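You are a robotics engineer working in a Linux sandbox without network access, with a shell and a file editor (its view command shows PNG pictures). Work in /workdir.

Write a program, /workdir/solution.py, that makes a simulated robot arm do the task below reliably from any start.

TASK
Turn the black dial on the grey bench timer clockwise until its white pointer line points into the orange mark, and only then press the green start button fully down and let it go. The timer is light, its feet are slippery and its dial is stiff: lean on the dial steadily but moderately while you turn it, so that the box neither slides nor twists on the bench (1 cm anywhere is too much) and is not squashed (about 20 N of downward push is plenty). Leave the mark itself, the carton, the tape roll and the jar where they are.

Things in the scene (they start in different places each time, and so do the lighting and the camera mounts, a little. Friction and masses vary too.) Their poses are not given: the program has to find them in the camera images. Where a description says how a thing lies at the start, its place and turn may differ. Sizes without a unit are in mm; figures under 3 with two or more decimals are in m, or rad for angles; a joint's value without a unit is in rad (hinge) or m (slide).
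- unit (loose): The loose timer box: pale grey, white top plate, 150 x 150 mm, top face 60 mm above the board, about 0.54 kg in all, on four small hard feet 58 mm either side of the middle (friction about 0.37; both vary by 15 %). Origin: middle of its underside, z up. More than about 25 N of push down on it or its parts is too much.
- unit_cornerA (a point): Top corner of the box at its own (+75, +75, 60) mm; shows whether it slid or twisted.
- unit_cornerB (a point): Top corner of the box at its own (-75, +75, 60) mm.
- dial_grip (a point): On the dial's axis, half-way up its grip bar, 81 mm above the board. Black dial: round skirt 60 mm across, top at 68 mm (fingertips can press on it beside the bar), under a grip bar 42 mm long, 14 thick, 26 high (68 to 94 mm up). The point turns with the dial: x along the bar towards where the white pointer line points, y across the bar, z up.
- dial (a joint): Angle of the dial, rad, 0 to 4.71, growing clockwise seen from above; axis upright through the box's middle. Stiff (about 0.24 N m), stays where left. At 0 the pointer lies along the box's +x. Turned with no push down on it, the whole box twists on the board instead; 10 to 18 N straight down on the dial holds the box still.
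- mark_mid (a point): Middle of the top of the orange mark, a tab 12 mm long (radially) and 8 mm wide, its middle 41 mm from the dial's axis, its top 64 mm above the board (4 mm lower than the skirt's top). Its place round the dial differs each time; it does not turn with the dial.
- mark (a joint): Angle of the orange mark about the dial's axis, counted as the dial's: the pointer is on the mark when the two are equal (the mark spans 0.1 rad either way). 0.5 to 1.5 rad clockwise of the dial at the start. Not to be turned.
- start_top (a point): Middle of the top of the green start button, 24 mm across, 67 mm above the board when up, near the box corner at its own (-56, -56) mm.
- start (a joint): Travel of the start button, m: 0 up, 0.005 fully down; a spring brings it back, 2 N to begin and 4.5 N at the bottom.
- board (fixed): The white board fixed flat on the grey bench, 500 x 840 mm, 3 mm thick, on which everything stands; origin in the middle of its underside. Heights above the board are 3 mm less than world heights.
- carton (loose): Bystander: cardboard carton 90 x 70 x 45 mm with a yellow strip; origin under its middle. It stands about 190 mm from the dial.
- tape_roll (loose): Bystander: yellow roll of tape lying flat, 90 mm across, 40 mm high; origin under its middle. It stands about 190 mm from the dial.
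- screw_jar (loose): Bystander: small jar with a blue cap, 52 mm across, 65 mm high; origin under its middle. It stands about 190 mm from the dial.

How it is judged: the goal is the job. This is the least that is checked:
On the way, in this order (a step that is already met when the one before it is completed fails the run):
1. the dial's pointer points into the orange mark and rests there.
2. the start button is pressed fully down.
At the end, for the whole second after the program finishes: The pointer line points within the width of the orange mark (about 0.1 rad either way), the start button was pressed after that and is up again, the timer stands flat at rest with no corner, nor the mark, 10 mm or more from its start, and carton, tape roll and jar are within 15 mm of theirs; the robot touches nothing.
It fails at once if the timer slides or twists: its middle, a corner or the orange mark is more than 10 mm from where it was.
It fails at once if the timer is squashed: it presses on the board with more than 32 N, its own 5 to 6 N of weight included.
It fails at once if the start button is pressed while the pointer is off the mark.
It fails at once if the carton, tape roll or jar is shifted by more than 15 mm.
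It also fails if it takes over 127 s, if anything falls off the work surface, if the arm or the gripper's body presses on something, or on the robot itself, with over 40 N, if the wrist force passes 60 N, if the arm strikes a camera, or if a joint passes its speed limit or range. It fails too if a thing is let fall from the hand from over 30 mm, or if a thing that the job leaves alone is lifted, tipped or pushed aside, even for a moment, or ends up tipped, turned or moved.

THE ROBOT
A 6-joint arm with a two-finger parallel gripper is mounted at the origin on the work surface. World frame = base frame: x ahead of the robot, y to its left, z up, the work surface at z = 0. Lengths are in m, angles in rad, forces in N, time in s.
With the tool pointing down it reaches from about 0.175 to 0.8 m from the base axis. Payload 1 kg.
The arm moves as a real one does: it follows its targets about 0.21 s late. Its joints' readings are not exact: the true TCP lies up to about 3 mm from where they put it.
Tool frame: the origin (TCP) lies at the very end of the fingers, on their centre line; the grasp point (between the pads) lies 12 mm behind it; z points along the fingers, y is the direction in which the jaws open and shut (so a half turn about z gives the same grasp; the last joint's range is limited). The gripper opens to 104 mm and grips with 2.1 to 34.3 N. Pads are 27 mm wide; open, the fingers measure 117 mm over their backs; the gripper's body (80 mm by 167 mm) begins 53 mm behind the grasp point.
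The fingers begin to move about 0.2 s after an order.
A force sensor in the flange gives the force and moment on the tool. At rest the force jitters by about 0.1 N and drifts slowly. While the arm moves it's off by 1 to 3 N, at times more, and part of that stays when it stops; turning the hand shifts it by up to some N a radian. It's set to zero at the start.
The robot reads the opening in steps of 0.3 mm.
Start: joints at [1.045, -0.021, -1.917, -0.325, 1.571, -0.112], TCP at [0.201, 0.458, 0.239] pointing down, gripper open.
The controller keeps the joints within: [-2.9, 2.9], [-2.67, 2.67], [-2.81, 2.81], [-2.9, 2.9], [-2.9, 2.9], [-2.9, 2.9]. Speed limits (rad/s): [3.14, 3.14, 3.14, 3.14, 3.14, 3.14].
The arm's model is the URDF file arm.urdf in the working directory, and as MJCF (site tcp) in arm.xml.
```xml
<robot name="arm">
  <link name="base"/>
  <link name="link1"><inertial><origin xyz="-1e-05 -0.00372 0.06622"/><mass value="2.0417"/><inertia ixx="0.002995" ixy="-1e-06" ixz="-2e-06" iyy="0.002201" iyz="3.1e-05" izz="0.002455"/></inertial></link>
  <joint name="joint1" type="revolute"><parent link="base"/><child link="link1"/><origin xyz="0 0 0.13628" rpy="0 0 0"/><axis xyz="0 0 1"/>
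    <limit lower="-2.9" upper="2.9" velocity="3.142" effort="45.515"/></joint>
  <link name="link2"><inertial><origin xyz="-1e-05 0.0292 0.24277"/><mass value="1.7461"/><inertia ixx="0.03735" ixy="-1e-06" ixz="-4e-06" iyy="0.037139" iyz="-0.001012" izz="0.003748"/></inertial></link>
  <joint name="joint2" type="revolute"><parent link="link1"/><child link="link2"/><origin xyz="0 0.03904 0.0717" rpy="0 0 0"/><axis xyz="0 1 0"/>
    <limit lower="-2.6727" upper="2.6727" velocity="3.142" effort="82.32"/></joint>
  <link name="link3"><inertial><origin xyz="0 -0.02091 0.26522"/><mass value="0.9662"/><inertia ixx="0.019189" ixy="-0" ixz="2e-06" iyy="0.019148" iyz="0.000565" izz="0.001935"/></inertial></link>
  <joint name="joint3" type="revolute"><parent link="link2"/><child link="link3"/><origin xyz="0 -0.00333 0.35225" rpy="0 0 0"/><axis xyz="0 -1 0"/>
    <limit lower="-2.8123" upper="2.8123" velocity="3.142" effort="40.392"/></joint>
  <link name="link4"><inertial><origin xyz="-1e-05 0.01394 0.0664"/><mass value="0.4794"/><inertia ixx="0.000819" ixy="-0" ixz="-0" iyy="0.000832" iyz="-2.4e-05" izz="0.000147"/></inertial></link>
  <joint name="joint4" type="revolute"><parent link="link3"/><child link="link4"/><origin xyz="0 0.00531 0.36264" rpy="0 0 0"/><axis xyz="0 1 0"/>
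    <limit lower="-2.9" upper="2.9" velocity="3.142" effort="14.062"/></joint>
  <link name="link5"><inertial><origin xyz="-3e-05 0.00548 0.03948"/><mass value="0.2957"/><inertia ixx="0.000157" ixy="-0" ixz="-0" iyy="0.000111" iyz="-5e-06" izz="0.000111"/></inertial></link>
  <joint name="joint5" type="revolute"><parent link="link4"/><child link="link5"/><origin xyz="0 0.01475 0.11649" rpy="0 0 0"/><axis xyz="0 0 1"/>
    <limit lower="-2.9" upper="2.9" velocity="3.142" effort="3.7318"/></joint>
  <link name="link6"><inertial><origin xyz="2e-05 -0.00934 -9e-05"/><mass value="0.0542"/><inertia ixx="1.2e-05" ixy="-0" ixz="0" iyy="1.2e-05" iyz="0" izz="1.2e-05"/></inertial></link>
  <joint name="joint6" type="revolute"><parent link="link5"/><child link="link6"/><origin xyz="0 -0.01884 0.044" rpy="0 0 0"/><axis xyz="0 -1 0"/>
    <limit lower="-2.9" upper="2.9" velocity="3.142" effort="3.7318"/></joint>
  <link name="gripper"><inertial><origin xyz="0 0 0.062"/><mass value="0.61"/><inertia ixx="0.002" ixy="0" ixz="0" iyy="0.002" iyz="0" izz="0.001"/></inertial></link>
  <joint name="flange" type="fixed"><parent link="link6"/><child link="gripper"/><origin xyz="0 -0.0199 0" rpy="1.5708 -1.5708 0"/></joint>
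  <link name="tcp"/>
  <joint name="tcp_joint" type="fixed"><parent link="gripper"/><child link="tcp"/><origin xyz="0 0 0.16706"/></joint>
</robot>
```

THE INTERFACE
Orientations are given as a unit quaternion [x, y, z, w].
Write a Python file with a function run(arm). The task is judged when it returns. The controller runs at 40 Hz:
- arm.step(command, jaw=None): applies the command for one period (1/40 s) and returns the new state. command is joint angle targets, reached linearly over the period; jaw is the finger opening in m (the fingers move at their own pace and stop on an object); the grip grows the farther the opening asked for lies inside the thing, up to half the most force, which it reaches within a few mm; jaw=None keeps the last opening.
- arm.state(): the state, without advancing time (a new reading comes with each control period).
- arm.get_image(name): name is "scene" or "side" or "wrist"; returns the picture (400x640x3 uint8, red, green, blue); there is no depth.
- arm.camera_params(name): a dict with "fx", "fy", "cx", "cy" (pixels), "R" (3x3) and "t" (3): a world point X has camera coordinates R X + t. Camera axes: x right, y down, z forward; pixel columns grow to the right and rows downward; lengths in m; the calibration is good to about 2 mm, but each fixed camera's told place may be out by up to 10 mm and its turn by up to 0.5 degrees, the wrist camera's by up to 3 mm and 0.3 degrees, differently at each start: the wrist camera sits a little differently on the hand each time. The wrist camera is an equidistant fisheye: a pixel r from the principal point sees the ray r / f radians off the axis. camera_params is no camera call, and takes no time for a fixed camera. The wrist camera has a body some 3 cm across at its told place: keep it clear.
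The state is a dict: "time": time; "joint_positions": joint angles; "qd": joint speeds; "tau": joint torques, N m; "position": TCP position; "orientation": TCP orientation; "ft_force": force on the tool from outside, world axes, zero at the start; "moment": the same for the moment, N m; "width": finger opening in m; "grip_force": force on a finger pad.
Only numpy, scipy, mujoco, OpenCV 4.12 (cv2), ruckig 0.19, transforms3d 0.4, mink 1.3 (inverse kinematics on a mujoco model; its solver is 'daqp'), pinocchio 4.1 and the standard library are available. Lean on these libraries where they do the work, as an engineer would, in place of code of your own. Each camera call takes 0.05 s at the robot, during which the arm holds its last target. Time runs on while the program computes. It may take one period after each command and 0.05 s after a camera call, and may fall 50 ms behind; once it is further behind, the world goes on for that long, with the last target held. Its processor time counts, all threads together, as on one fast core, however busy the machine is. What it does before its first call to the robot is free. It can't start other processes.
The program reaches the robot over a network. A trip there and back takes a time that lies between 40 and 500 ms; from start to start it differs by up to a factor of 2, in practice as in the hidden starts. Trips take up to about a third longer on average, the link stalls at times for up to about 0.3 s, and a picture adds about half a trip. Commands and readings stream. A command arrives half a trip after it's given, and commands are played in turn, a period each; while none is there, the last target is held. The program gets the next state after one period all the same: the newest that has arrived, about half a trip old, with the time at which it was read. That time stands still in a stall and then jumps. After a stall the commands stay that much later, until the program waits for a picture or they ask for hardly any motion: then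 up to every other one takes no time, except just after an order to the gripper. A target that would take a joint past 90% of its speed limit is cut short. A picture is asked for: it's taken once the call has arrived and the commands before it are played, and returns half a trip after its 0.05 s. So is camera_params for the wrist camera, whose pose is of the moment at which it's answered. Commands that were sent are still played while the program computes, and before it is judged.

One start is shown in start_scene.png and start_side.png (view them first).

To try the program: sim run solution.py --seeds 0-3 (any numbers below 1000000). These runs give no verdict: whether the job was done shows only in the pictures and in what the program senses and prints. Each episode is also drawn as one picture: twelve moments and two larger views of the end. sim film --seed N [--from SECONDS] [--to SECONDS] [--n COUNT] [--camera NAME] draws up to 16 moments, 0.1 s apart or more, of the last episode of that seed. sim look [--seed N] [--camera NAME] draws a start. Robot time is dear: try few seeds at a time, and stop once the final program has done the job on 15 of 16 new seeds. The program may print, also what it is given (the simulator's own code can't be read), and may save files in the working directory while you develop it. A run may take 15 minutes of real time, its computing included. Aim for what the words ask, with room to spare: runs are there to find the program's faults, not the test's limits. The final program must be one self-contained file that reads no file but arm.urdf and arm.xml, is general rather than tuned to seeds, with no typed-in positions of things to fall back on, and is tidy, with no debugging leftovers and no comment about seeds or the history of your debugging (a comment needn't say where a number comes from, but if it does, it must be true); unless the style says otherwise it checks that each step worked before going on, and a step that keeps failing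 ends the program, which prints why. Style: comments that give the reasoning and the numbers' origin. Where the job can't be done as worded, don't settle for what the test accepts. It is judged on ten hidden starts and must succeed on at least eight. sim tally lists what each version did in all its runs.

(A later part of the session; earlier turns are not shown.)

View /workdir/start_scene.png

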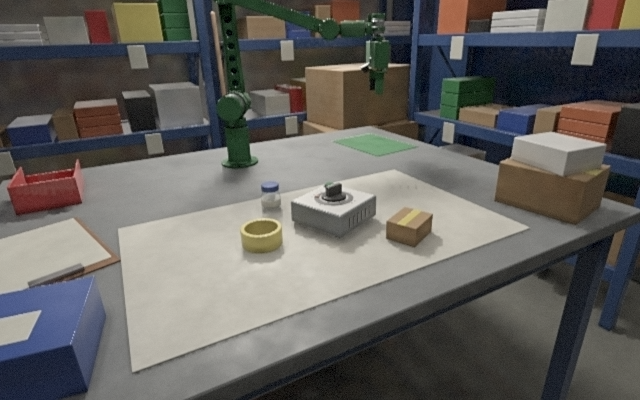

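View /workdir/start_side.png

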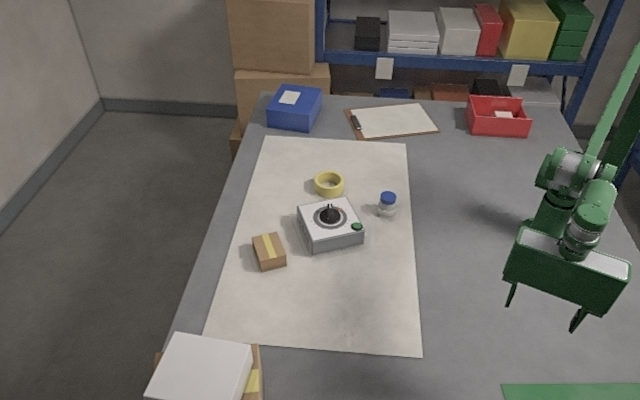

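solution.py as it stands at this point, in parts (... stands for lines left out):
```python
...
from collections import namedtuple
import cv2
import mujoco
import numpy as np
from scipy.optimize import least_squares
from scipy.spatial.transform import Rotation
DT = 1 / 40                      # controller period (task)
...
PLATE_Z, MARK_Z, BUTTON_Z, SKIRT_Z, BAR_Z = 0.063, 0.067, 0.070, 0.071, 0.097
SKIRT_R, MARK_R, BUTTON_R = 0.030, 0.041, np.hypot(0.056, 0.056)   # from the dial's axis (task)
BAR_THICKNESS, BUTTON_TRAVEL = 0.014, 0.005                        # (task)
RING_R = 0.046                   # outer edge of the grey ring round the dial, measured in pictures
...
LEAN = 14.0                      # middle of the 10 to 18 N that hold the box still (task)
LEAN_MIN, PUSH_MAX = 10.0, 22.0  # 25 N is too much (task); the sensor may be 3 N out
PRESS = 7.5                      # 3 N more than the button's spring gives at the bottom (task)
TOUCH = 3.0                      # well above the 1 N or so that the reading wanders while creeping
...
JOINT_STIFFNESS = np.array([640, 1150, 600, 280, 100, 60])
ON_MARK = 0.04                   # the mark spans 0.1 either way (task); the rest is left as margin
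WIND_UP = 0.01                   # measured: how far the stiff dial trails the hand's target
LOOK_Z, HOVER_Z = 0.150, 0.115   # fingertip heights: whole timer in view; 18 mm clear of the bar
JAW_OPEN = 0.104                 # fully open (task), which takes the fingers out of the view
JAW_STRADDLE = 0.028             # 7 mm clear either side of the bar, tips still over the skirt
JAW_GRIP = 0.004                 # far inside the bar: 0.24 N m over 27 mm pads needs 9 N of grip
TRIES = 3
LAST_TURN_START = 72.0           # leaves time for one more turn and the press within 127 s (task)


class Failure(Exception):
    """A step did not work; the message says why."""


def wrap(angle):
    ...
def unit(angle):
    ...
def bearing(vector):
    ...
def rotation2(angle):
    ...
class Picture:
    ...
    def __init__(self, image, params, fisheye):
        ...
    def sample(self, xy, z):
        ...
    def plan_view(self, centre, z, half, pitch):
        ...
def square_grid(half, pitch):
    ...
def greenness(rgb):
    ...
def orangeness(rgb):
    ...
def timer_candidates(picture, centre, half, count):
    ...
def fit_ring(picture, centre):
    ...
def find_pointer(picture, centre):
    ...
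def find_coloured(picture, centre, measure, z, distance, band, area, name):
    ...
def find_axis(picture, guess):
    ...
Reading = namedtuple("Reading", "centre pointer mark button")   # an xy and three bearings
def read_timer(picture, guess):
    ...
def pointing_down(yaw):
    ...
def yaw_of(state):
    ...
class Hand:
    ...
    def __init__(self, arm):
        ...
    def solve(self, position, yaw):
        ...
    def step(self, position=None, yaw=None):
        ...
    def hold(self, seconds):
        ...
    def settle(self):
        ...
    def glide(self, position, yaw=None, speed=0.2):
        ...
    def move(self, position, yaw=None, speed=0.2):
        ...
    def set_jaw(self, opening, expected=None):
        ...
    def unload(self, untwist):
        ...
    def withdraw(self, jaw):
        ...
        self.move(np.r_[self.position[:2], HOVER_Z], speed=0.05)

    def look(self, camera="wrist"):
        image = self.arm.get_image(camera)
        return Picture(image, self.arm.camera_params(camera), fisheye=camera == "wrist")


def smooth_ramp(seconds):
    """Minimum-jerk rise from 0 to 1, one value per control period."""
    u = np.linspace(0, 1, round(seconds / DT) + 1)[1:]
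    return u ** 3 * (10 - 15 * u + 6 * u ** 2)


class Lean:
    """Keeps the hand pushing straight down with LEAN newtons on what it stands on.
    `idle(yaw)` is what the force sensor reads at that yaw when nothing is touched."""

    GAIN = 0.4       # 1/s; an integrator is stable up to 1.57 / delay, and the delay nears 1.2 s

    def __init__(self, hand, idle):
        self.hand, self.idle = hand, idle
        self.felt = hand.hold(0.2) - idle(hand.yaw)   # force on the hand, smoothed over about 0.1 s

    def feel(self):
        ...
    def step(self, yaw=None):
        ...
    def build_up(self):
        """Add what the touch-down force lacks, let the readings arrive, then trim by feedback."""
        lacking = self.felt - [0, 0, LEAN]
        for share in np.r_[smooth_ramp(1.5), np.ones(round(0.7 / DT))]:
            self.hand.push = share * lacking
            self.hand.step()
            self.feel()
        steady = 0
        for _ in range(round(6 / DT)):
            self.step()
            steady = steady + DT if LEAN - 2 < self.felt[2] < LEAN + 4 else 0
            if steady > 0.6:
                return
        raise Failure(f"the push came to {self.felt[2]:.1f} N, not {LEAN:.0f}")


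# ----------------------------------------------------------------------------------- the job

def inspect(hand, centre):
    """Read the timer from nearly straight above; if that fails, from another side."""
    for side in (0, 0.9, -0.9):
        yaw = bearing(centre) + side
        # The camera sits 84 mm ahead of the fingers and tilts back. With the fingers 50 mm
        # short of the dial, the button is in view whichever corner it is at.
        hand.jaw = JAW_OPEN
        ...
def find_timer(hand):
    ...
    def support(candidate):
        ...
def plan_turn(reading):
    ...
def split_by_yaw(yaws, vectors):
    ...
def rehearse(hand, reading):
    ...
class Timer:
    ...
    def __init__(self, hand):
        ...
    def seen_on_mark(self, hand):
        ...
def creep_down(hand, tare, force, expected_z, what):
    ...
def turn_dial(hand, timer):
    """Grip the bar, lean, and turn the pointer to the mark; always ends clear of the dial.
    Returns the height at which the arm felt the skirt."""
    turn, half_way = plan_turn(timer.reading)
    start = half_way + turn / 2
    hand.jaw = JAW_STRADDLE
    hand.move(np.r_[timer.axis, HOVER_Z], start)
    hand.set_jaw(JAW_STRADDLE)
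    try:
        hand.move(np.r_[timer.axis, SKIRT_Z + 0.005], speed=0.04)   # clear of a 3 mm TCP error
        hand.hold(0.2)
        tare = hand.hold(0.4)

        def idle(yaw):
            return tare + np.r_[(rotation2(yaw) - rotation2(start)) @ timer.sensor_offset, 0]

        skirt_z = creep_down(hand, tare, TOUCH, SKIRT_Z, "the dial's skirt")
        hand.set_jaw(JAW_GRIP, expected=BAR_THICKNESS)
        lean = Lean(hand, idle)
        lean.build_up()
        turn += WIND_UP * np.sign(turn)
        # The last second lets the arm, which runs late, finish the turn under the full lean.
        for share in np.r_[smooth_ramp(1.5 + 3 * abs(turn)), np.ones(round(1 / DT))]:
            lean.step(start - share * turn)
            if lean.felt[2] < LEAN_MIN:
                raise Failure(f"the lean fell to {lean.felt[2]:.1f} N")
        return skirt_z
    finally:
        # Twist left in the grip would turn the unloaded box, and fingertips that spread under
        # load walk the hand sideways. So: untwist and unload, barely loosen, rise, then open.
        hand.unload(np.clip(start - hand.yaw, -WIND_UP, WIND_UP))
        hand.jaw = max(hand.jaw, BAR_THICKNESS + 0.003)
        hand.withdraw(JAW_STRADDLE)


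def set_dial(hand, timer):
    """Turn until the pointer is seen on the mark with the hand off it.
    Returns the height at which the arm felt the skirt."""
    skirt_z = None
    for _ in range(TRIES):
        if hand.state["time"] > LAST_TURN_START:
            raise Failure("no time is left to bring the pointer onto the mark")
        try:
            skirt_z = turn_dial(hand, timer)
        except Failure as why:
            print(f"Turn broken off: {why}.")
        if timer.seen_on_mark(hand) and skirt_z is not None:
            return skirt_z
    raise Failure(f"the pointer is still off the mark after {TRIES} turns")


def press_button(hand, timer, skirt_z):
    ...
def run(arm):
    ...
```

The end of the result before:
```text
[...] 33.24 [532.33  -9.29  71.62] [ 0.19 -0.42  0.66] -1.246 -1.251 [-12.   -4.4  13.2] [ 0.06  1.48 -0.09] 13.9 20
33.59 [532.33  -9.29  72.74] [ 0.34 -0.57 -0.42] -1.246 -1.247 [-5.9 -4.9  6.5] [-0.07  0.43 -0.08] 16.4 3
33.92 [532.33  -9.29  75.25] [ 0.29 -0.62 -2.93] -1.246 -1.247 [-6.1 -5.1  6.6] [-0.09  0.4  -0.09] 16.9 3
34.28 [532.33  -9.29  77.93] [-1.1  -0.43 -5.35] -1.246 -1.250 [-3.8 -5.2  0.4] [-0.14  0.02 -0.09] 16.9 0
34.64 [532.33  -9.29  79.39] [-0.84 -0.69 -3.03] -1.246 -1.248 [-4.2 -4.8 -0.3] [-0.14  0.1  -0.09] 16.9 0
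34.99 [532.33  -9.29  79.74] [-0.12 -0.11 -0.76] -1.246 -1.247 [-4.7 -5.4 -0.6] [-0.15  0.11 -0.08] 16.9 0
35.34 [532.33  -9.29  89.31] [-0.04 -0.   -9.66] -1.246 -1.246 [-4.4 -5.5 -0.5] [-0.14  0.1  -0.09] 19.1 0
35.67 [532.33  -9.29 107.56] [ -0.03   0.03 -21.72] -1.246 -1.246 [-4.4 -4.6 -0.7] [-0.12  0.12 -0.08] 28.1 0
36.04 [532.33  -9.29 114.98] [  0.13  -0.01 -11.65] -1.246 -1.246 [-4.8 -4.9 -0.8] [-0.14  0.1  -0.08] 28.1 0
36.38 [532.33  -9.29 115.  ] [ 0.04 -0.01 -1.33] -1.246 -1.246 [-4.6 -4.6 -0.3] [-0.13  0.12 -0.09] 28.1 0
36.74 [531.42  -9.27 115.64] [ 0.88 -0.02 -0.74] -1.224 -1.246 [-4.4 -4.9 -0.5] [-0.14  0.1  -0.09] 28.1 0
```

```bash
cd /workdir; python - <<'EOF'
s=open('solution.py').read()
def rep(a,b):
    global s
    assert s.count(a)==1,a
    s=s.replace(a,b)
def between(a,b,new):
    global s
    i=s.index(a); j=s.index(b,i); s=s[:i]+new+s[j:]
between('        turn += WIND_UP','        return skirt_z\n    finally','''        lean.turn(turn + WIND_UP * np.sign(turn))
''')
rep('''not {LEAN:.0f}")
''','''not {LEAN:.0f}")

    def turn(self, angle):
        """Turn clockwise under the lean. A grip 0.4 mm off the axis was seen to change the push
        by 5 N over a turn, so go slowly, and slower still while the feedback has to catch up."""
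        start, seconds, clock = self.hand.yaw, 1.5 + 5 * abs(angle), 0
        while clock < seconds + 0.7:     # the arm runs late, and must finish under the full lean
            clock += DT * np.interp(abs(self.felt[2] - LEAN), [1, 2.5], [1, 0.35])
            self.step(start - angle * minimum_jerk(min(clock / seconds, 1)))
            if self.felt[2] < LEAN_MIN:
                raise Failure(f"the lean fell to {self.felt[2]:.1f} N")
''')
between('def smooth_ramp','\n\nclass Lean','''def minimum_jerk(u):
    return u ** 3 * (10 - 15 * u + 6 * u ** 2)


def smooth_ramp(seconds):
    """A smooth rise from 0 to 1, one value per control period."""
    return minimum_jerk(np.linspace(0, 1, round(seconds / DT) + 1)[1:])
''')
rep('GAIN = 0.4 ','GAIN = 0.6 ')
rep('LAST_TURN_START = 72.0','LAST_TURN_START = 68.0')
open('solution.py','w').write(s)
EOF
cat > dev/lean.py <<'EOF'
import sys,pickle,numpy as np
from scipy.spatial.transform import Rotation as R
for f in sys.argv[1:]:
    S=pickle.load(open(f,'rb'))['steps']
    i0=next(i for i,x in enumerate(S) if x[2]['position'][2]<.0762); z0=np.mean([x[2]['ft_force'][2] for x in S[i0+8:i0+30]])
    G=[s for q,j,s in S if j==.004]; y=np.unwrap([np.arctan2(*R.from_quat(s['orientation']).as_matrix()[1::-1,0]) for s in G])
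    F=np.convolve([s['ft_force'][2]-z0 for s in G],np.ones(4)/4,'same'); k=(abs(y-y[0])>.02)&(abs(y-y[-1])>.02)
    print(f,'turn %.2f lean %.1f..%.1f'%(y[0]-y[-1],F[k].min(),F[k].max()),'max q6 %.2f'%max(abs(x[0][5]) for x in S),G[0]['position'].round(2))
EOF
cat solution.py dev/rec_part.py > rec.py; sim run rec.py --seeds 6-9 | tee dev/out; python dev/lean.py $(grep -o 'dev/log.*pkl' dev/out)
```

```bash
cd /workdir; cat solution.py
```

```text
seed 6: ran (61.95 s, 0.07 s of it while the program computed)
  peaks (forces smoothed over 0.04 s; joint_speed as a share of its limit): {'wrist_N': 18.21, 'joint_speed': 0.49}
  printed:
    Pointer -0.003 rad short of the mark; timer moved about 1.8 mm.
    Button pressed 5.3 mm down with 9.7 N.
    Pointer -0.004 rad short of the mark; timer moved about 2.1 mm.
    Done.
    dev/log_214396087.pkl
seed 7: ran (60.64 s, 0.08 s of it while the program computed)
  peaks (forces smoothed over 0.04 s; joint_speed as a share of its limit): {'wrist_N': 18.02, 'joint_speed': 0.47}
  printed:
    Pointer -0.009 rad short of the mark; timer moved about 2.0 mm.
    Button pressed 5.3 mm down with 10.4 N.
    Pointer -0.004 rad short of the mark; timer moved about 2.1 mm.
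    Done.
    dev/log_214393695.pkl
seed 8: ran (57.34 s, 0.1 s of it while the program computed)
  peaks (forces smoothed over 0.04 s; joint_speed as a share of its limit): {'wrist_N': 14.82, 'joint_speed': 0.36}
  printed:
    Pointer -0.015 rad short of the mark; timer moved about 1.0 mm.
    Button pressed 5.1 mm down with 9.0 N.
    Pointer -0.009 rad short of the mark; timer moved about 1.3 mm.
    Done.
    dev/log_214392644.pkl
seed 9: ran (60.03 s, 0.08 s of it while the program computed)
  peaks (forces smoothed over 0.04 s; joint_speed as a share of its limit): {'wrist_N': 14.88, 'joint_speed': 0.55}
  printed:
    Pointer -0.004 rad short of the mark; timer moved about 2.2 mm.
    Button pressed 5.3 mm down with 10.8 N.
    Pointer -0.007 rad short of the mark; timer moved about 2.0 mm.
    Done.
    dev/log_214395590.pkl
seed 6 drawn, picture: /workdir/pics/film_18_6.png
seed 7 drawn, picture: /workdir/pics/film_18_7.png
seed 8 drawn, picture: /workdir/pics/film_18_8.png
seed 9 drawn, picture: /workdir/pics/film_18_9.png
4 run
dev/log_214396087.pkl turn 0.93 lean 13.6..18.0 max q6 1.38 [ 0.58 -0.    0.07]
dev/log_214393695.pkl turn 1.29 lean 13.5..18.0 max q6 1.23 [ 0.53 -0.01  0.07]
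dev/log_214392644.pkl turn 0.83 lean 12.9..14.6 max q6 0.92 [0.62 0.03 0.07]
dev/log_214395590.pkl turn 1.18 lean 12.7..14.6 max q6 2.15 [ 0.53 -0.05  0.07]
```

```text
"""Set the bench timer's dial to the orange mark, then press its start button.

Plan: find the timer with the fixed cameras; read pointer, mark and button with the wrist
camera; line the hand's turning axis up with the dial's; stand the fingertips on the skirt
either side of the bar, grip, lean and turn; let go and look again; and press the button only
once the pointer has been seen on the mark.

Units are m, rad, N and s. A "bearing" or "yaw" counts anticlockwise from world x, so a
clockwise turn lowers it. Numbers marked (task) come from the task description.
"""
from collections import namedtuple

import cv2
import mujoco
import numpy as np
from scipy.optimize import least_squares
from scipy.spatial.transform import Rotation

DT = 1 / 40                      # controller period (task)

# The timer. Heights are world heights: above the board, plus the board's 3 mm (task).
PLATE_Z, MARK_Z, BUTTON_Z, SKIRT_Z, BAR_Z = 0.063, 0.067, 0.070, 0.071, 0.097
SKIRT_R, MARK_R, BUTTON_R = 0.030, 0.041, np.hypot(0.056, 0.056)   # from the dial's axis (task)
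BAR_THICKNESS, BUTTON_TRAVEL = 0.014, 0.005                        # (task)
RING_R = 0.046                   # outer edge of the grey ring round the dial, measured in pictures

# Forces. The feet stand 82 mm from the axis, so at their worst (friction 0.31, 4.5 N of weight)
# a lean of 14 N lets them hold 0.47 N m: twice the 0.24 N m that the dial needs.
LEAN = 14.0                      # middle of the 10 to 18 N that hold the box still (task)
LEAN_MIN, PUSH_MAX = 10.0, 22.0  # 25 N is too much (task); the sensor may be 3 N out
PRESS = 7.5                      # 3 N more than the button's spring gives at the bottom (task)
TOUCH = 3.0                      # well above the 1 N or so that the reading wanders while creeping

# N m/rad: slopes of joint torque against deflection, measured while pressing on the dial.
JOINT_STIFFNESS = np.array([640, 1150, 600, 280, 100, 60])

ON_MARK = 0.04                   # the mark spans 0.1 either way (task); the rest is left as margin
WIND_UP = 0.01                   # measured: how far the stiff dial trails the hand's target
LOOK_Z, HOVER_Z = 0.150, 0.115   # fingertip heights: whole timer in view; 18 mm clear of the bar
JAW_OPEN = 0.104                 # fully open (task), which takes the fingers out of the view
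JAW_STRADDLE = 0.028             # 7 mm clear either side of the bar, tips still over the skirt
JAW_GRIP = 0.004                 # far inside the bar: 0.24 N m over 27 mm pads needs 9 N of grip
TRIES = 3
LAST_TURN_START = 68.0           # leaves time for one more turn and the press within 127 s (task)


class Failure(Exception):
    """A step did not work; the message says why."""


def wrap(angle):
    return (angle + np.pi) % (2 * np.pi) - np.pi


def unit(angle):
    return np.stack([np.cos(angle), np.sin(angle)], -1)


def bearing(vector):
    return np.arctan2(vector[1], vector[0])


def rotation2(angle):
    return np.column_stack([unit(angle), unit(angle + np.pi / 2)])


# ------------------------------------------------------------------------------------ vision

class Picture:
    """An image and its calibration. There is no depth, but every part of the timer lies at a
    known height, so all measuring is done on level planes resampled from the image."""

    def __init__(self, image, params, fisheye):
        self.image, self.params, self.fisheye = image.astype(np.float32), params, fisheye

    def sample(self, xy, z):
        """Colours at a 2-D array of world points xy at height z (black outside the image)."""
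        c = self.params
        ray = np.dstack([xy, np.full(xy.shape[:2], z)]) @ np.asarray(c["R"]).T + c["t"]
        if self.fisheye:
            off_axis = np.maximum(np.hypot(ray[..., 0], ray[..., 1]), 1e-9)
            scale = np.arctan2(off_axis, ray[..., 2]) / off_axis
        else:
            scale = 1 / np.maximum(ray[..., 2], 1e-3)
        u = (c["cx"] + c["fx"] * scale * ray[..., 0]).astype(np.float32)
        v = (c["cy"] + c["fy"] * scale * ray[..., 1]).astype(np.float32)
        return cv2.remap(self.image, u, v, cv2.INTER_LINEAR)

    def plan_view(self, centre, z, half, pitch):
        """A square of the plane at height z: its colours, and each cell's world xy."""
        xy = square_grid(half, pitch) + centre
        return self.sample(xy, z), xy


def square_grid(half, pitch):
    n = round(half / pitch)
    line = np.arange(-n, n + 1) * pitch
    return np.stack(np.meshgrid(line, line, indexing="ij"), -1)


# Colour measures are ratios, so that they hold in any light; the 20 grey levels added below
# keep the noise of black surfaces from passing for colour.
def greenness(rgb):
    return (rgb[..., 1] - np.maximum(rgb[..., 0], rgb[..., 2])) / (rgb[..., 1] + 20)


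def orangeness(rgb):
    return (rgb[..., 0] - (rgb[..., 1] + rgb[..., 2]) / 2) / (rgb[..., 0] + 20)


def timer_candidates(picture, centre, half, count):
    """The likeliest (score, xy) for the dial within a square, best first: a dark disc on a
    light plate, with something green at the button's distance."""
    pitch = 0.003                # about one pixel of a fixed camera on the bench
    rgb, xy = picture.plan_view(centre, SKIRT_Z, half, pitch)
    radius = np.linalg.norm(square_grid(0.057, pitch), axis=-1)   # stays within the top plate
    template = np.interp(radius, [SKIRT_R - pitch, SKIRT_R + pitch, RING_R - pitch, RING_R + pitch],
                         [0, 0.6, 0.6, 1]).astype(np.float32)
    grey = rgb.mean(-1)
    score = np.pad(cv2.matchTemplate(grey, template, cv2.TM_CCOEFF_NORMED), len(template) // 2)
    radius = np.linalg.norm(square_grid(0.09, pitch), axis=-1)
    green = cv2.blur(greenness(rgb), (5, 5))
    green_spot = cv2.morphologyEx(green, cv2.MORPH_TOPHAT, np.ones((15, 15), np.uint8))
    green_near = cv2.dilate(green_spot, (abs(radius - BUTTON_R) < 2 * pitch).astype(np.uint8))
    score += 2 * np.minimum(green_near, 0.1)
    reach = np.linalg.norm(xy, axis=-1)
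    in_view = cv2.erode((grey > 0).astype(np.uint8), np.ones((15, 15), np.uint8)) > 0
    score[~in_view | (reach < 0.175) | (reach > 0.82)] = -1       # the arm's reach (task)
    found = []
    for _ in range(count):
        best = np.unravel_index(score.argmax(), score.shape)
        found.append((float(score[best]), xy[best]))
        score[np.linalg.norm(xy - xy[best], axis=-1) < 0.08] = -1
    return found


def fit_ring(picture, centre):
    """The dial's axis, from the outer edge of the grey ring. The ring is flat, so unlike the
    tall dial it shows the same outline from every side."""
    rays = unit(np.linspace(0, 2 * np.pi, 120, endpoint=False))
    for window in (0.008, 0.003):
        radii = RING_R + np.arange(-window, window, 0.0001)
        grey = picture.sample(centre + rays[:, None] * radii[:, None], PLATE_Z).mean(-1)
        slope = np.gradient(cv2.GaussianBlur(grey, (31, 1), 5), axis=1)
        edge = centre + rays * radii[slope.argmax(1), None]
        fit = least_squares(lambda c: np.linalg.norm(edge - c[:2], axis=1) - c[2],
                            [*centre, RING_R], loss="soft_l1", f_scale=0.0002, gtol=1e-12)
        centre, radius = fit.x[:2], fit.x[2]
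    if np.mean(abs(fit.fun) < 0.0006) < 0.6 or abs(radius - RING_R) > 0.0025:
        raise Failure("the ring round the dial was not recognised")
    return centre


def find_pointer(picture, centre):
    """Bearing of the white line, which runs from the axis to one end of the bar's top."""
    along = np.linspace(0.003, 0.018, 31)            # clear of both ends of the line

    # Roughly: the direction that is brighter than both its flanks. Glare on the skirt and the
    # light plate round it are bright too, but they are not dark on both sides.
    angles = np.linspace(-np.pi, np.pi, 180, endpoint=False)
    lines = centre + unit(angles)[:, None] * along[:, None]
    flank = 0.004 * unit(angles + np.pi / 2)[:, None]             # off the line, still on the bar
    left, middle, right = (picture.sample(lines + side * flank, BAR_Z).mean(-1) for side in (1, 0, -1))
    angle = angles[(middle - np.maximum(left, right)).mean(1).argmax()]

    # Finely: the line's own slope, which an error in the centre or the height does not change.
    across = np.linspace(-0.004, 0.004, 81)
    for _ in range(2):
        strip = centre + along[:, None, None] * unit(angle) + across[:, None] * unit(angle + np.pi / 2)
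        grey = picture.sample(strip, BAR_Z).mean(-1)
        dark, light = grey.min(1, keepdims=True), grey.max(1, keepdims=True)
        weight = np.maximum(grey - (0.6 * dark + 0.4 * light), 1e-6)
        ridge = weight @ across / weight.sum(1)
        slope, offset = np.polyfit(along, ridge, 1)
        centre = centre + offset * unit(angle + np.pi / 2)
        angle += np.arctan(slope)
    if np.median(light - 1.3 * dark) < 0 or np.std(ridge - slope * along) > 0.0004:
        raise Failure("the pointer line was not recognised")
    return angle


def find_coloured(picture, centre, measure, z, distance, band, area, name):
    """Bearing from the dial's axis of a coloured part that lies within `band` of a known
    distance from it. The part is cut out half-way between the background's colour and its own,
    and is believed only if it has about the right area, so a half-hidden one is refused."""
    pitch = distance / 160
    rgb, xy = picture.plan_view(centre, z, distance + band, pitch)
    colour = measure(cv2.GaussianBlur(rgb, (0, 0), 2))
    allowed = abs(np.linalg.norm(xy - centre, axis=-1) - distance) < band
    level = (np.median(colour[allowed]) + colour[allowed].max()) / 2
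    count, labels = cv2.connectedComponents(((colour > level) & allowed).astype(np.uint8))
    if count > 1:
        cells = xy[labels == 1 + np.bincount(labels.ravel())[1:].argmax()]
        if 0.65 < len(cells) * pitch ** 2 / area < 1.6:
            return bearing(cells.mean(0) - centre)
    raise Failure(f"the {name} was not recognised")


def find_axis(picture, guess):
    return fit_ring(picture, timer_candidates(picture, guess, 0.12, 1)[0][1])


Reading = namedtuple("Reading", "centre pointer mark button")   # an xy and three bearings


def read_timer(picture, guess):
    centre = find_axis(picture, guess)
    mark = find_coloured(picture, centre, orangeness, MARK_Z, MARK_R, 0.010,
                         0.012 * 0.008, "orange mark")
    button = find_coloured(picture, centre, greenness, BUTTON_Z, BUTTON_R, 0.017,
                           np.pi * 0.012 ** 2, "start button")
    return Reading(centre, find_pointer(picture, centre), mark, button)


# ------------------------------------------------------------------------------------ motion

def pointing_down(yaw):
    """Orientation of the tool pointing straight down, its x axis at the bearing `yaw`."""
    return Rotation.from_euler("xz", [np.pi, yaw]).as_matrix()


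def yaw_of(state):
    return bearing(Rotation.from_quat(state["orientation"]).as_matrix()[:, 0])


class Hand:
    """The arm, seen as a hand that points down and has a target position, yaw and push."""

    def __init__(self, arm):
        self.model = mujoco.MjModel.from_xml_path("arm.xml")
        self.data = mujoco.MjData(self.model)
        self.arm, self.state = arm, arm.state()
        self.joints = np.array(self.state["joint_positions"])
        self.position = np.array(self.state["position"])
        self.yaw = yaw_of(self.state)
        self.jaw = JAW_OPEN
        self.push = np.zeros(3)          # force to add to that on whatever the hand stands on

    def solve(self, position, yaw):
        """Joint targets, by Newton steps from the last ones, which keeps the arm's posture.

        The joints give like springs, so just aiming lower would also shove the box away from
        the robot, with some 60 % of the downward force: more than its feet can hold. So each
        joint is instead aimed past its place by as much as the wanted push will bend it back."""
        model, data, jacobian = self.model, self.data, np.zeros((6, 6))
        tcp, goal = data.site("tcp"), pointing_down(yaw)
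        data.qpos[:] = self.joints
        for _ in range(20):
            mujoco.mj_kinematics(model, data)
            mujoco.mj_comPos(model, data)
            twist = Rotation.from_matrix(goal @ tcp.xmat.reshape(3, 3).T).as_rotvec()
            error = np.r_[position - tcp.xpos, twist]
            mujoco.mj_jacSite(model, data, jacobian[:3], jacobian[3:], tcp.id)
            if abs(error).max() < 1e-6 and (abs(data.qpos) < model.jnt_range[:, 1] - 0.05).all():
                return data.qpos + jacobian[:3].T @ self.push / JOINT_STIFFNESS
            data.qpos += np.linalg.solve(jacobian, error)
        raise Failure(f"the hand cannot reach {np.round(position, 3)}")

    def step(self, position=None, yaw=None):
        """One control period; what is not given is held."""
        position = self.position if position is None else np.array(position)
        yaw = self.yaw if yaw is None else yaw
        self.joints = self.solve(position, yaw)
        self.position, self.yaw = position, yaw
        self.state = self.arm.step(self.joints, self.jaw)

    def hold(self, seconds):
        """Stay put; returns the mean force read meanwhile."""
        forces = []
        for _ in range(round(seconds / DT)):
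            self.step()
            forces.append(self.state["ft_force"])
        return np.mean(forces, axis=0)

    def settle(self):
        """Wait for the readings to show the arm at rest on target: the link's delay is unknown."""
        for _ in range(round(3 / DT)):
            self.step()
            if (abs(self.state["joint_positions"] - self.joints).max() < 0.002
                    and abs(self.state["qd"]).max() < 0.01):
                return
        raise Failure("the arm did not arrive at its target")

    def glide(self, position, yaw=None, speed=0.2):
        """Send a straight move. At a mean 1.2 rad/s the turn peaks at 2.25, the limit being 3.14."""
        start, start_yaw = self.position, self.yaw
        shift, turn = position - start, 0 if yaw is None else yaw - start_yaw
        for share in smooth_ramp(0.5 + max(np.linalg.norm(shift) / speed, abs(turn) / 1.2)):
            self.step(start + share * shift, start_yaw + share * turn)

    def move(self, position, yaw=None, speed=0.2):
        self.glide(position, yaw, speed)
        self.settle()

    def set_jaw(self, opening, expected=None):
        """Order an opening, and wait until the fingers stand at it or at the `expected` width."""
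        self.jaw = opening
        expected = opening if expected is None else expected
        steady = 0
        for _ in range(round(3 / DT)):
            self.step()
            steady = steady + DT if abs(self.state["width"] - expected) < 0.002 else 0
            if steady > 0.35:            # longer than a stall of the link (task)
                return
        raise Failure(f"the fingers stand at {self.state['width'] * 1e3:.0f} mm, not {expected * 1e3:.0f}")

    def unload(self, untwist):
        """Take the push off gently, turning back by `untwist` meanwhile."""
        push, yaw = self.push, self.yaw
        for share in smooth_ramp(1.2):
            self.push = (1 - share) * push
            self.step(yaw=yaw + share * untwist)
        self.hold(0.2)                   # the arm follows this late (task)

    def withdraw(self, jaw):
        """Rise clear of the timer, setting the fingers to `jaw` once they are off it. The start
        is slow: in a quick one the joints break loose one by one, and the tips drag the box."""
        self.glide(self.position + [0, 0, 0.008], speed=0.006)
        self.jaw = jaw
        self.move(np.r_[self.position[:2], HOVER_Z], speed=0.05)

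    def look(self, camera="wrist"):
        image = self.arm.get_image(camera)
        return Picture(image, self.arm.camera_params(camera), fisheye=camera == "wrist")


def minimum_jerk(u):
    return u ** 3 * (10 - 15 * u + 6 * u ** 2)


def smooth_ramp(seconds):
    """A smooth rise from 0 to 1, one value per control period."""
    return minimum_jerk(np.linspace(0, 1, round(seconds / DT) + 1)[1:])


class Lean:
    """Keeps the hand pushing straight down with LEAN newtons on what it stands on.
    `idle(yaw)` is what the force sensor reads at that yaw when nothing is touched."""

    GAIN = 0.6       # 1/s; an integrator is stable up to 1.57 / delay, and the delay nears 1.2 s

    def __init__(self, hand, idle):
        self.hand, self.idle = hand, idle
        self.felt = hand.hold(0.2) - idle(hand.yaw)   # force on the hand, smoothed over about 0.1 s

    def feel(self):
        state = self.hand.state
        self.felt += 0.25 * (state["ft_force"] - self.idle(yaw_of(state)) - self.felt)
        if self.felt[2] > PUSH_MAX:
            raise Failure(f"the push on the timer rose to {self.felt[2]:.0f} N")

    def step(self, yaw=None):
        """One period of feedback. The push is bounded, so that a false reading cannot wind it
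        up without end: 8 N sideways is about all that the loaded feet could resist."""
        push = self.hand.push + self.GAIN * DT * (self.felt - [0, 0, LEAN])
        self.hand.push = np.clip(push, [-8, -8, -LEAN], [8, 8, 0])
        self.hand.step(yaw=yaw)
        self.feel()

    def build_up(self):
        """Add what the touch-down force lacks, let the readings arrive, then trim by feedback."""
        lacking = self.felt - [0, 0, LEAN]
        for share in np.r_[smooth_ramp(1.5), np.ones(round(0.7 / DT))]:
            self.hand.push = share * lacking
            self.hand.step()
            self.feel()
        steady = 0
        for _ in range(round(6 / DT)):
            self.step()
            steady = steady + DT if LEAN - 2 < self.felt[2] < LEAN + 4 else 0
            if steady > 0.6:
                return
        raise Failure(f"the push came to {self.felt[2]:.1f} N, not {LEAN:.0f}")

    def turn(self, angle):
        """Turn clockwise under the lean. A grip 0.4 mm off the axis was seen to change the push
        by 5 N over a turn, so go slowly, and slower still while the feedback has to catch up."""
        start, seconds, clock = self.hand.yaw, 1.5 + 5 * abs(angle), 0
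        while clock < seconds + 0.7:     # the arm runs late, and must finish under the full lean
            clock += DT * np.interp(abs(self.felt[2] - LEAN), [1, 2.5], [1, 0.35])
            self.step(start - angle * minimum_jerk(min(clock / seconds, 1)))
            if self.felt[2] < LEAN_MIN:
                raise Failure(f"the lean fell to {self.felt[2]:.1f} N")


# ----------------------------------------------------------------------------------- the job

def inspect(hand, centre):
    """Read the timer from nearly straight above; if that fails, from another side."""
    for side in (0, 0.9, -0.9):
        yaw = bearing(centre) + side
        # The camera sits 84 mm ahead of the fingers and tilts back. With the fingers 50 mm
        # short of the dial, the button is in view whichever corner it is at.
        hand.jaw = JAW_OPEN
        hand.move(np.r_[centre - 0.05 * unit(yaw), LOOK_Z], yaw)
        try:
            return read_timer(hand.look(), centre)
        except Failure as why:
            print(f"Looking again: {why}.")
    raise Failure("the timer could not be read from any of three sides")


def find_timer(hand):
    """Inspect the likeliest places, first the one that both fixed cameras agree on."""
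    in_front = np.array([0.45, 0]), 0.5              # a square that covers the bench ahead
    found = [candidate for camera in ("side", "scene")
             for candidate in timer_candidates(hand.look(camera), *in_front, count=3)]

    def support(candidate):
        return sum(score for score, xy in found if np.linalg.norm(xy - candidate[1]) < 0.05)

    for _, place in sorted(found, key=support, reverse=True)[:TRIES]:
        try:
            return inspect(hand, place)
        except Failure as why:
            print(f"Nothing usable at {place.round(2)}: {why}.")
    raise Failure("the timer was not found")


def plan_turn(reading):
    """The clockwise turn still needed, and the hand's yaw half-way through it. Of the two ways
    to hold the bar, take the one nearer the middle of the last joint's range."""
    turn = wrap(reading.pointer - reading.mark)
    ahead = bearing(reading.centre)
    return turn, ahead + wrap(2 * (reading.pointer - turn / 2 - ahead)) / 2


def split_by_yaw(yaws, vectors):
    """Fit level vectors as `fixed + rotation2(yaw) @ turning`; also gives the worst misfit."""
    design = np.vstack([np.c_[np.eye(2), rotation2(yaw)] for yaw in yaws])
    fit = np.linalg.lstsq(design, np.ravel(vectors), rcond=None)[0]
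    return fit[:2], fit[2:], abs(design @ fit - np.ravel(vectors)).max()


def rehearse(hand, reading):
    """Go through the widest possible turn (1.5 rad, task) in the air, just above the dial.

    Camera and joint errors come to several mm, and a hand that far off the dial's axis would
    drag the box round. But the camera's error turns with the hand while the dial stays put, so
    three views tell them apart. The force sensor's offset turns with the hand as well.
    Returns the hand's xy on the dial's axis, and that offset."""
    yaws = plan_turn(reading)[1] + np.array([-0.75, 0, 0.75])
    for _ in range(2):
        centres, forces = [], []
        try:
            for yaw in yaws:
                hand.move(np.r_[reading.centre, HOVER_Z], yaw)
                centres.append(fit_ring(hand.look(), reading.centre))
                forces.append(hand.hold(0.2)[:2])
            axis, _, misfit = split_by_yaw(yaws, centres)
            if misfit > 0.001:
                raise Failure(f"the views of the dial disagree by {misfit * 1e3:.1f} mm")
            return axis, split_by_yaw(yaws, forces)[1]
        except Failure as why:
            print(f"Rehearsal failed: {why}.")
            yaws = yaws[::-1]
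    raise Failure("the dial's axis could not be measured")


class Timer:
    """What is known of the timer: its latest reading, and the hand's xy on the dial's axis."""

    def __init__(self, hand):
        self.reading = find_timer(hand)
        view_yaw = hand.yaw
        self.axis, self.sensor_offset = rehearse(hand, self.reading)
        # Every inspection is made from the same place relative to the dial, so errs alike.
        self.view_error = rotation2(-view_yaw) @ (self.reading.centre - self.axis)
        self.first_axis, self.first_button = self.axis, self.reading.button

    def seen_on_mark(self, hand):
        """Look again: is the pointer on the mark? Fails if the box has moved too far."""
        self.reading = inspect(hand, self.reading.centre)
        self.axis = self.reading.centre - rotation2(hand.yaw) @ self.view_error
        error = plan_turn(self.reading)[0]
        moved = (np.linalg.norm(self.axis - self.first_axis)      # the most a corner can have moved
                 + np.hypot(0.075, 0.075) * abs(wrap(self.reading.button - self.first_button)))
        print(f"Pointer {error:+.3f} rad short of the mark; timer moved about {moved * 1e3:.1f} mm.")
        if moved > 0.010:                                         # (task)
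            raise Failure("the timer has slid on the bench")
        return abs(error) < ON_MARK


def creep_down(hand, tare, force, expected_z, what):
    """Creep down until the fingertips bear `force`, and return the height at which they did.
    At 1.2 mm/s even the longest delay lets the target run on by only 1.5 mm, or some 5 N."""
    while hand.position[2] > expected_z - 0.006:     # TCP error of 3 mm (task), delay and give
        hand.step(hand.position - [0, 0, 0.0012 * DT])
        if hand.state["ft_force"][2] - tare[2] > force:
            height = hand.state["position"][2]
            if hand.hold(0.3)[2] - tare[2] > force:  # not just a spike
                return height
    raise Failure(f"the fingertips did not meet {what}")


def turn_dial(hand, timer):
    """Grip the bar, lean, and turn the pointer to the mark; always ends clear of the dial.
    Returns the height at which the arm felt the skirt."""
    turn, half_way = plan_turn(timer.reading)
    start = half_way + turn / 2
    hand.jaw = JAW_STRADDLE
    hand.move(np.r_[timer.axis, HOVER_Z], start)
    hand.set_jaw(JAW_STRADDLE)
    try:
        hand.move(np.r_[timer.axis, SKIRT_Z + 0.005], speed=0.04)   # clear of a 3 mm TCP error
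        hand.hold(0.2)
        tare = hand.hold(0.4)

        def idle(yaw):
            return tare + np.r_[(rotation2(yaw) - rotation2(start)) @ timer.sensor_offset, 0]

        skirt_z = creep_down(hand, tare, TOUCH, SKIRT_Z, "the dial's skirt")
        hand.set_jaw(JAW_GRIP, expected=BAR_THICKNESS)
        lean = Lean(hand, idle)
        lean.build_up()
        lean.turn(turn + WIND_UP * np.sign(turn))
        return skirt_z
    finally:
        # Twist left in the grip would turn the unloaded box, and fingertips that spread under
        # load walk the hand sideways. So: untwist and unload, barely loosen, rise, then open.
        hand.unload(np.clip(start - hand.yaw, -WIND_UP, WIND_UP))
        hand.jaw = max(hand.jaw, BAR_THICKNESS + 0.003)
        hand.withdraw(JAW_STRADDLE)


def set_dial(hand, timer):
    """Turn until the pointer is seen on the mark with the hand off it.
    Returns the height at which the arm felt the skirt."""
    skirt_z = None
    for _ in range(TRIES):
        if hand.state["time"] > LAST_TURN_START:
            raise Failure("no time is left to bring the pointer onto the mark")
        try:
            skirt_z = turn_dial(hand, timer)
        except Failure as why:
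            print(f"Turn broken off: {why}.")
        if timer.seen_on_mark(hand) and skirt_z is not None:
            return skirt_z
    raise Failure(f"the pointer is still off the mark after {TRIES} turns")


def press_button(hand, timer, skirt_z):
    """Press with shut fingers. The button is fully down when it bears much more than its spring
    can, with the fingertips a full travel below its top (and not, say, caught on its rim)."""
    # Placed relative to the dial as the arm found it, so that the arm's own error drops out.
    top = np.r_[timer.axis + BUTTON_R * unit(timer.reading.button), skirt_z + BUTTON_Z - SKIRT_Z]
    hand.jaw = 0.0
    hand.move(np.r_[top[:2], HOVER_Z])
    hand.set_jaw(0.0)
    bottom = top - [0, 0, BUTTON_TRAVEL]
    for _ in range(2):
        try:
            hand.move(top + [0, 0, 0.004], speed=0.04)
            hand.hold(0.2)
            tare = hand.hold(0.4)
            hand.glide(bottom + [0, 0, 0.0015], speed=0.005)
            depth = top[2] - creep_down(hand, tare, PRESS, bottom[2], "the button's stop")
            force = hand.hold(0.2)[2] - tare[2]
            if abs(depth - BUTTON_TRAVEL) > 0.0012:
                raise Failure(f"the fingers stopped {depth * 1e3:.1f} mm down")
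            print(f"Button pressed {depth * 1e3:.1f} mm down with {force:.1f} N.")
            return
        except Failure as why:
            print(f"Press failed: {why}.")
        finally:
            hand.withdraw(jaw=0.0)
    raise Failure("the start button could not be pressed fully down")


def run(arm):
    cv2.setNumThreads(1)             # processor time is charged over all threads (task)
    hand = Hand(arm)
    try:
        timer = Timer(hand)
        skirt_z = set_dial(hand, timer)
        press_button(hand, timer, skirt_z)
        if not timer.seen_on_mark(hand):
            raise Failure("the pointer no longer shows on the mark after the press")
        print("Done.")
    except Failure as why:
        print(f"Stopped: {why}.")
```

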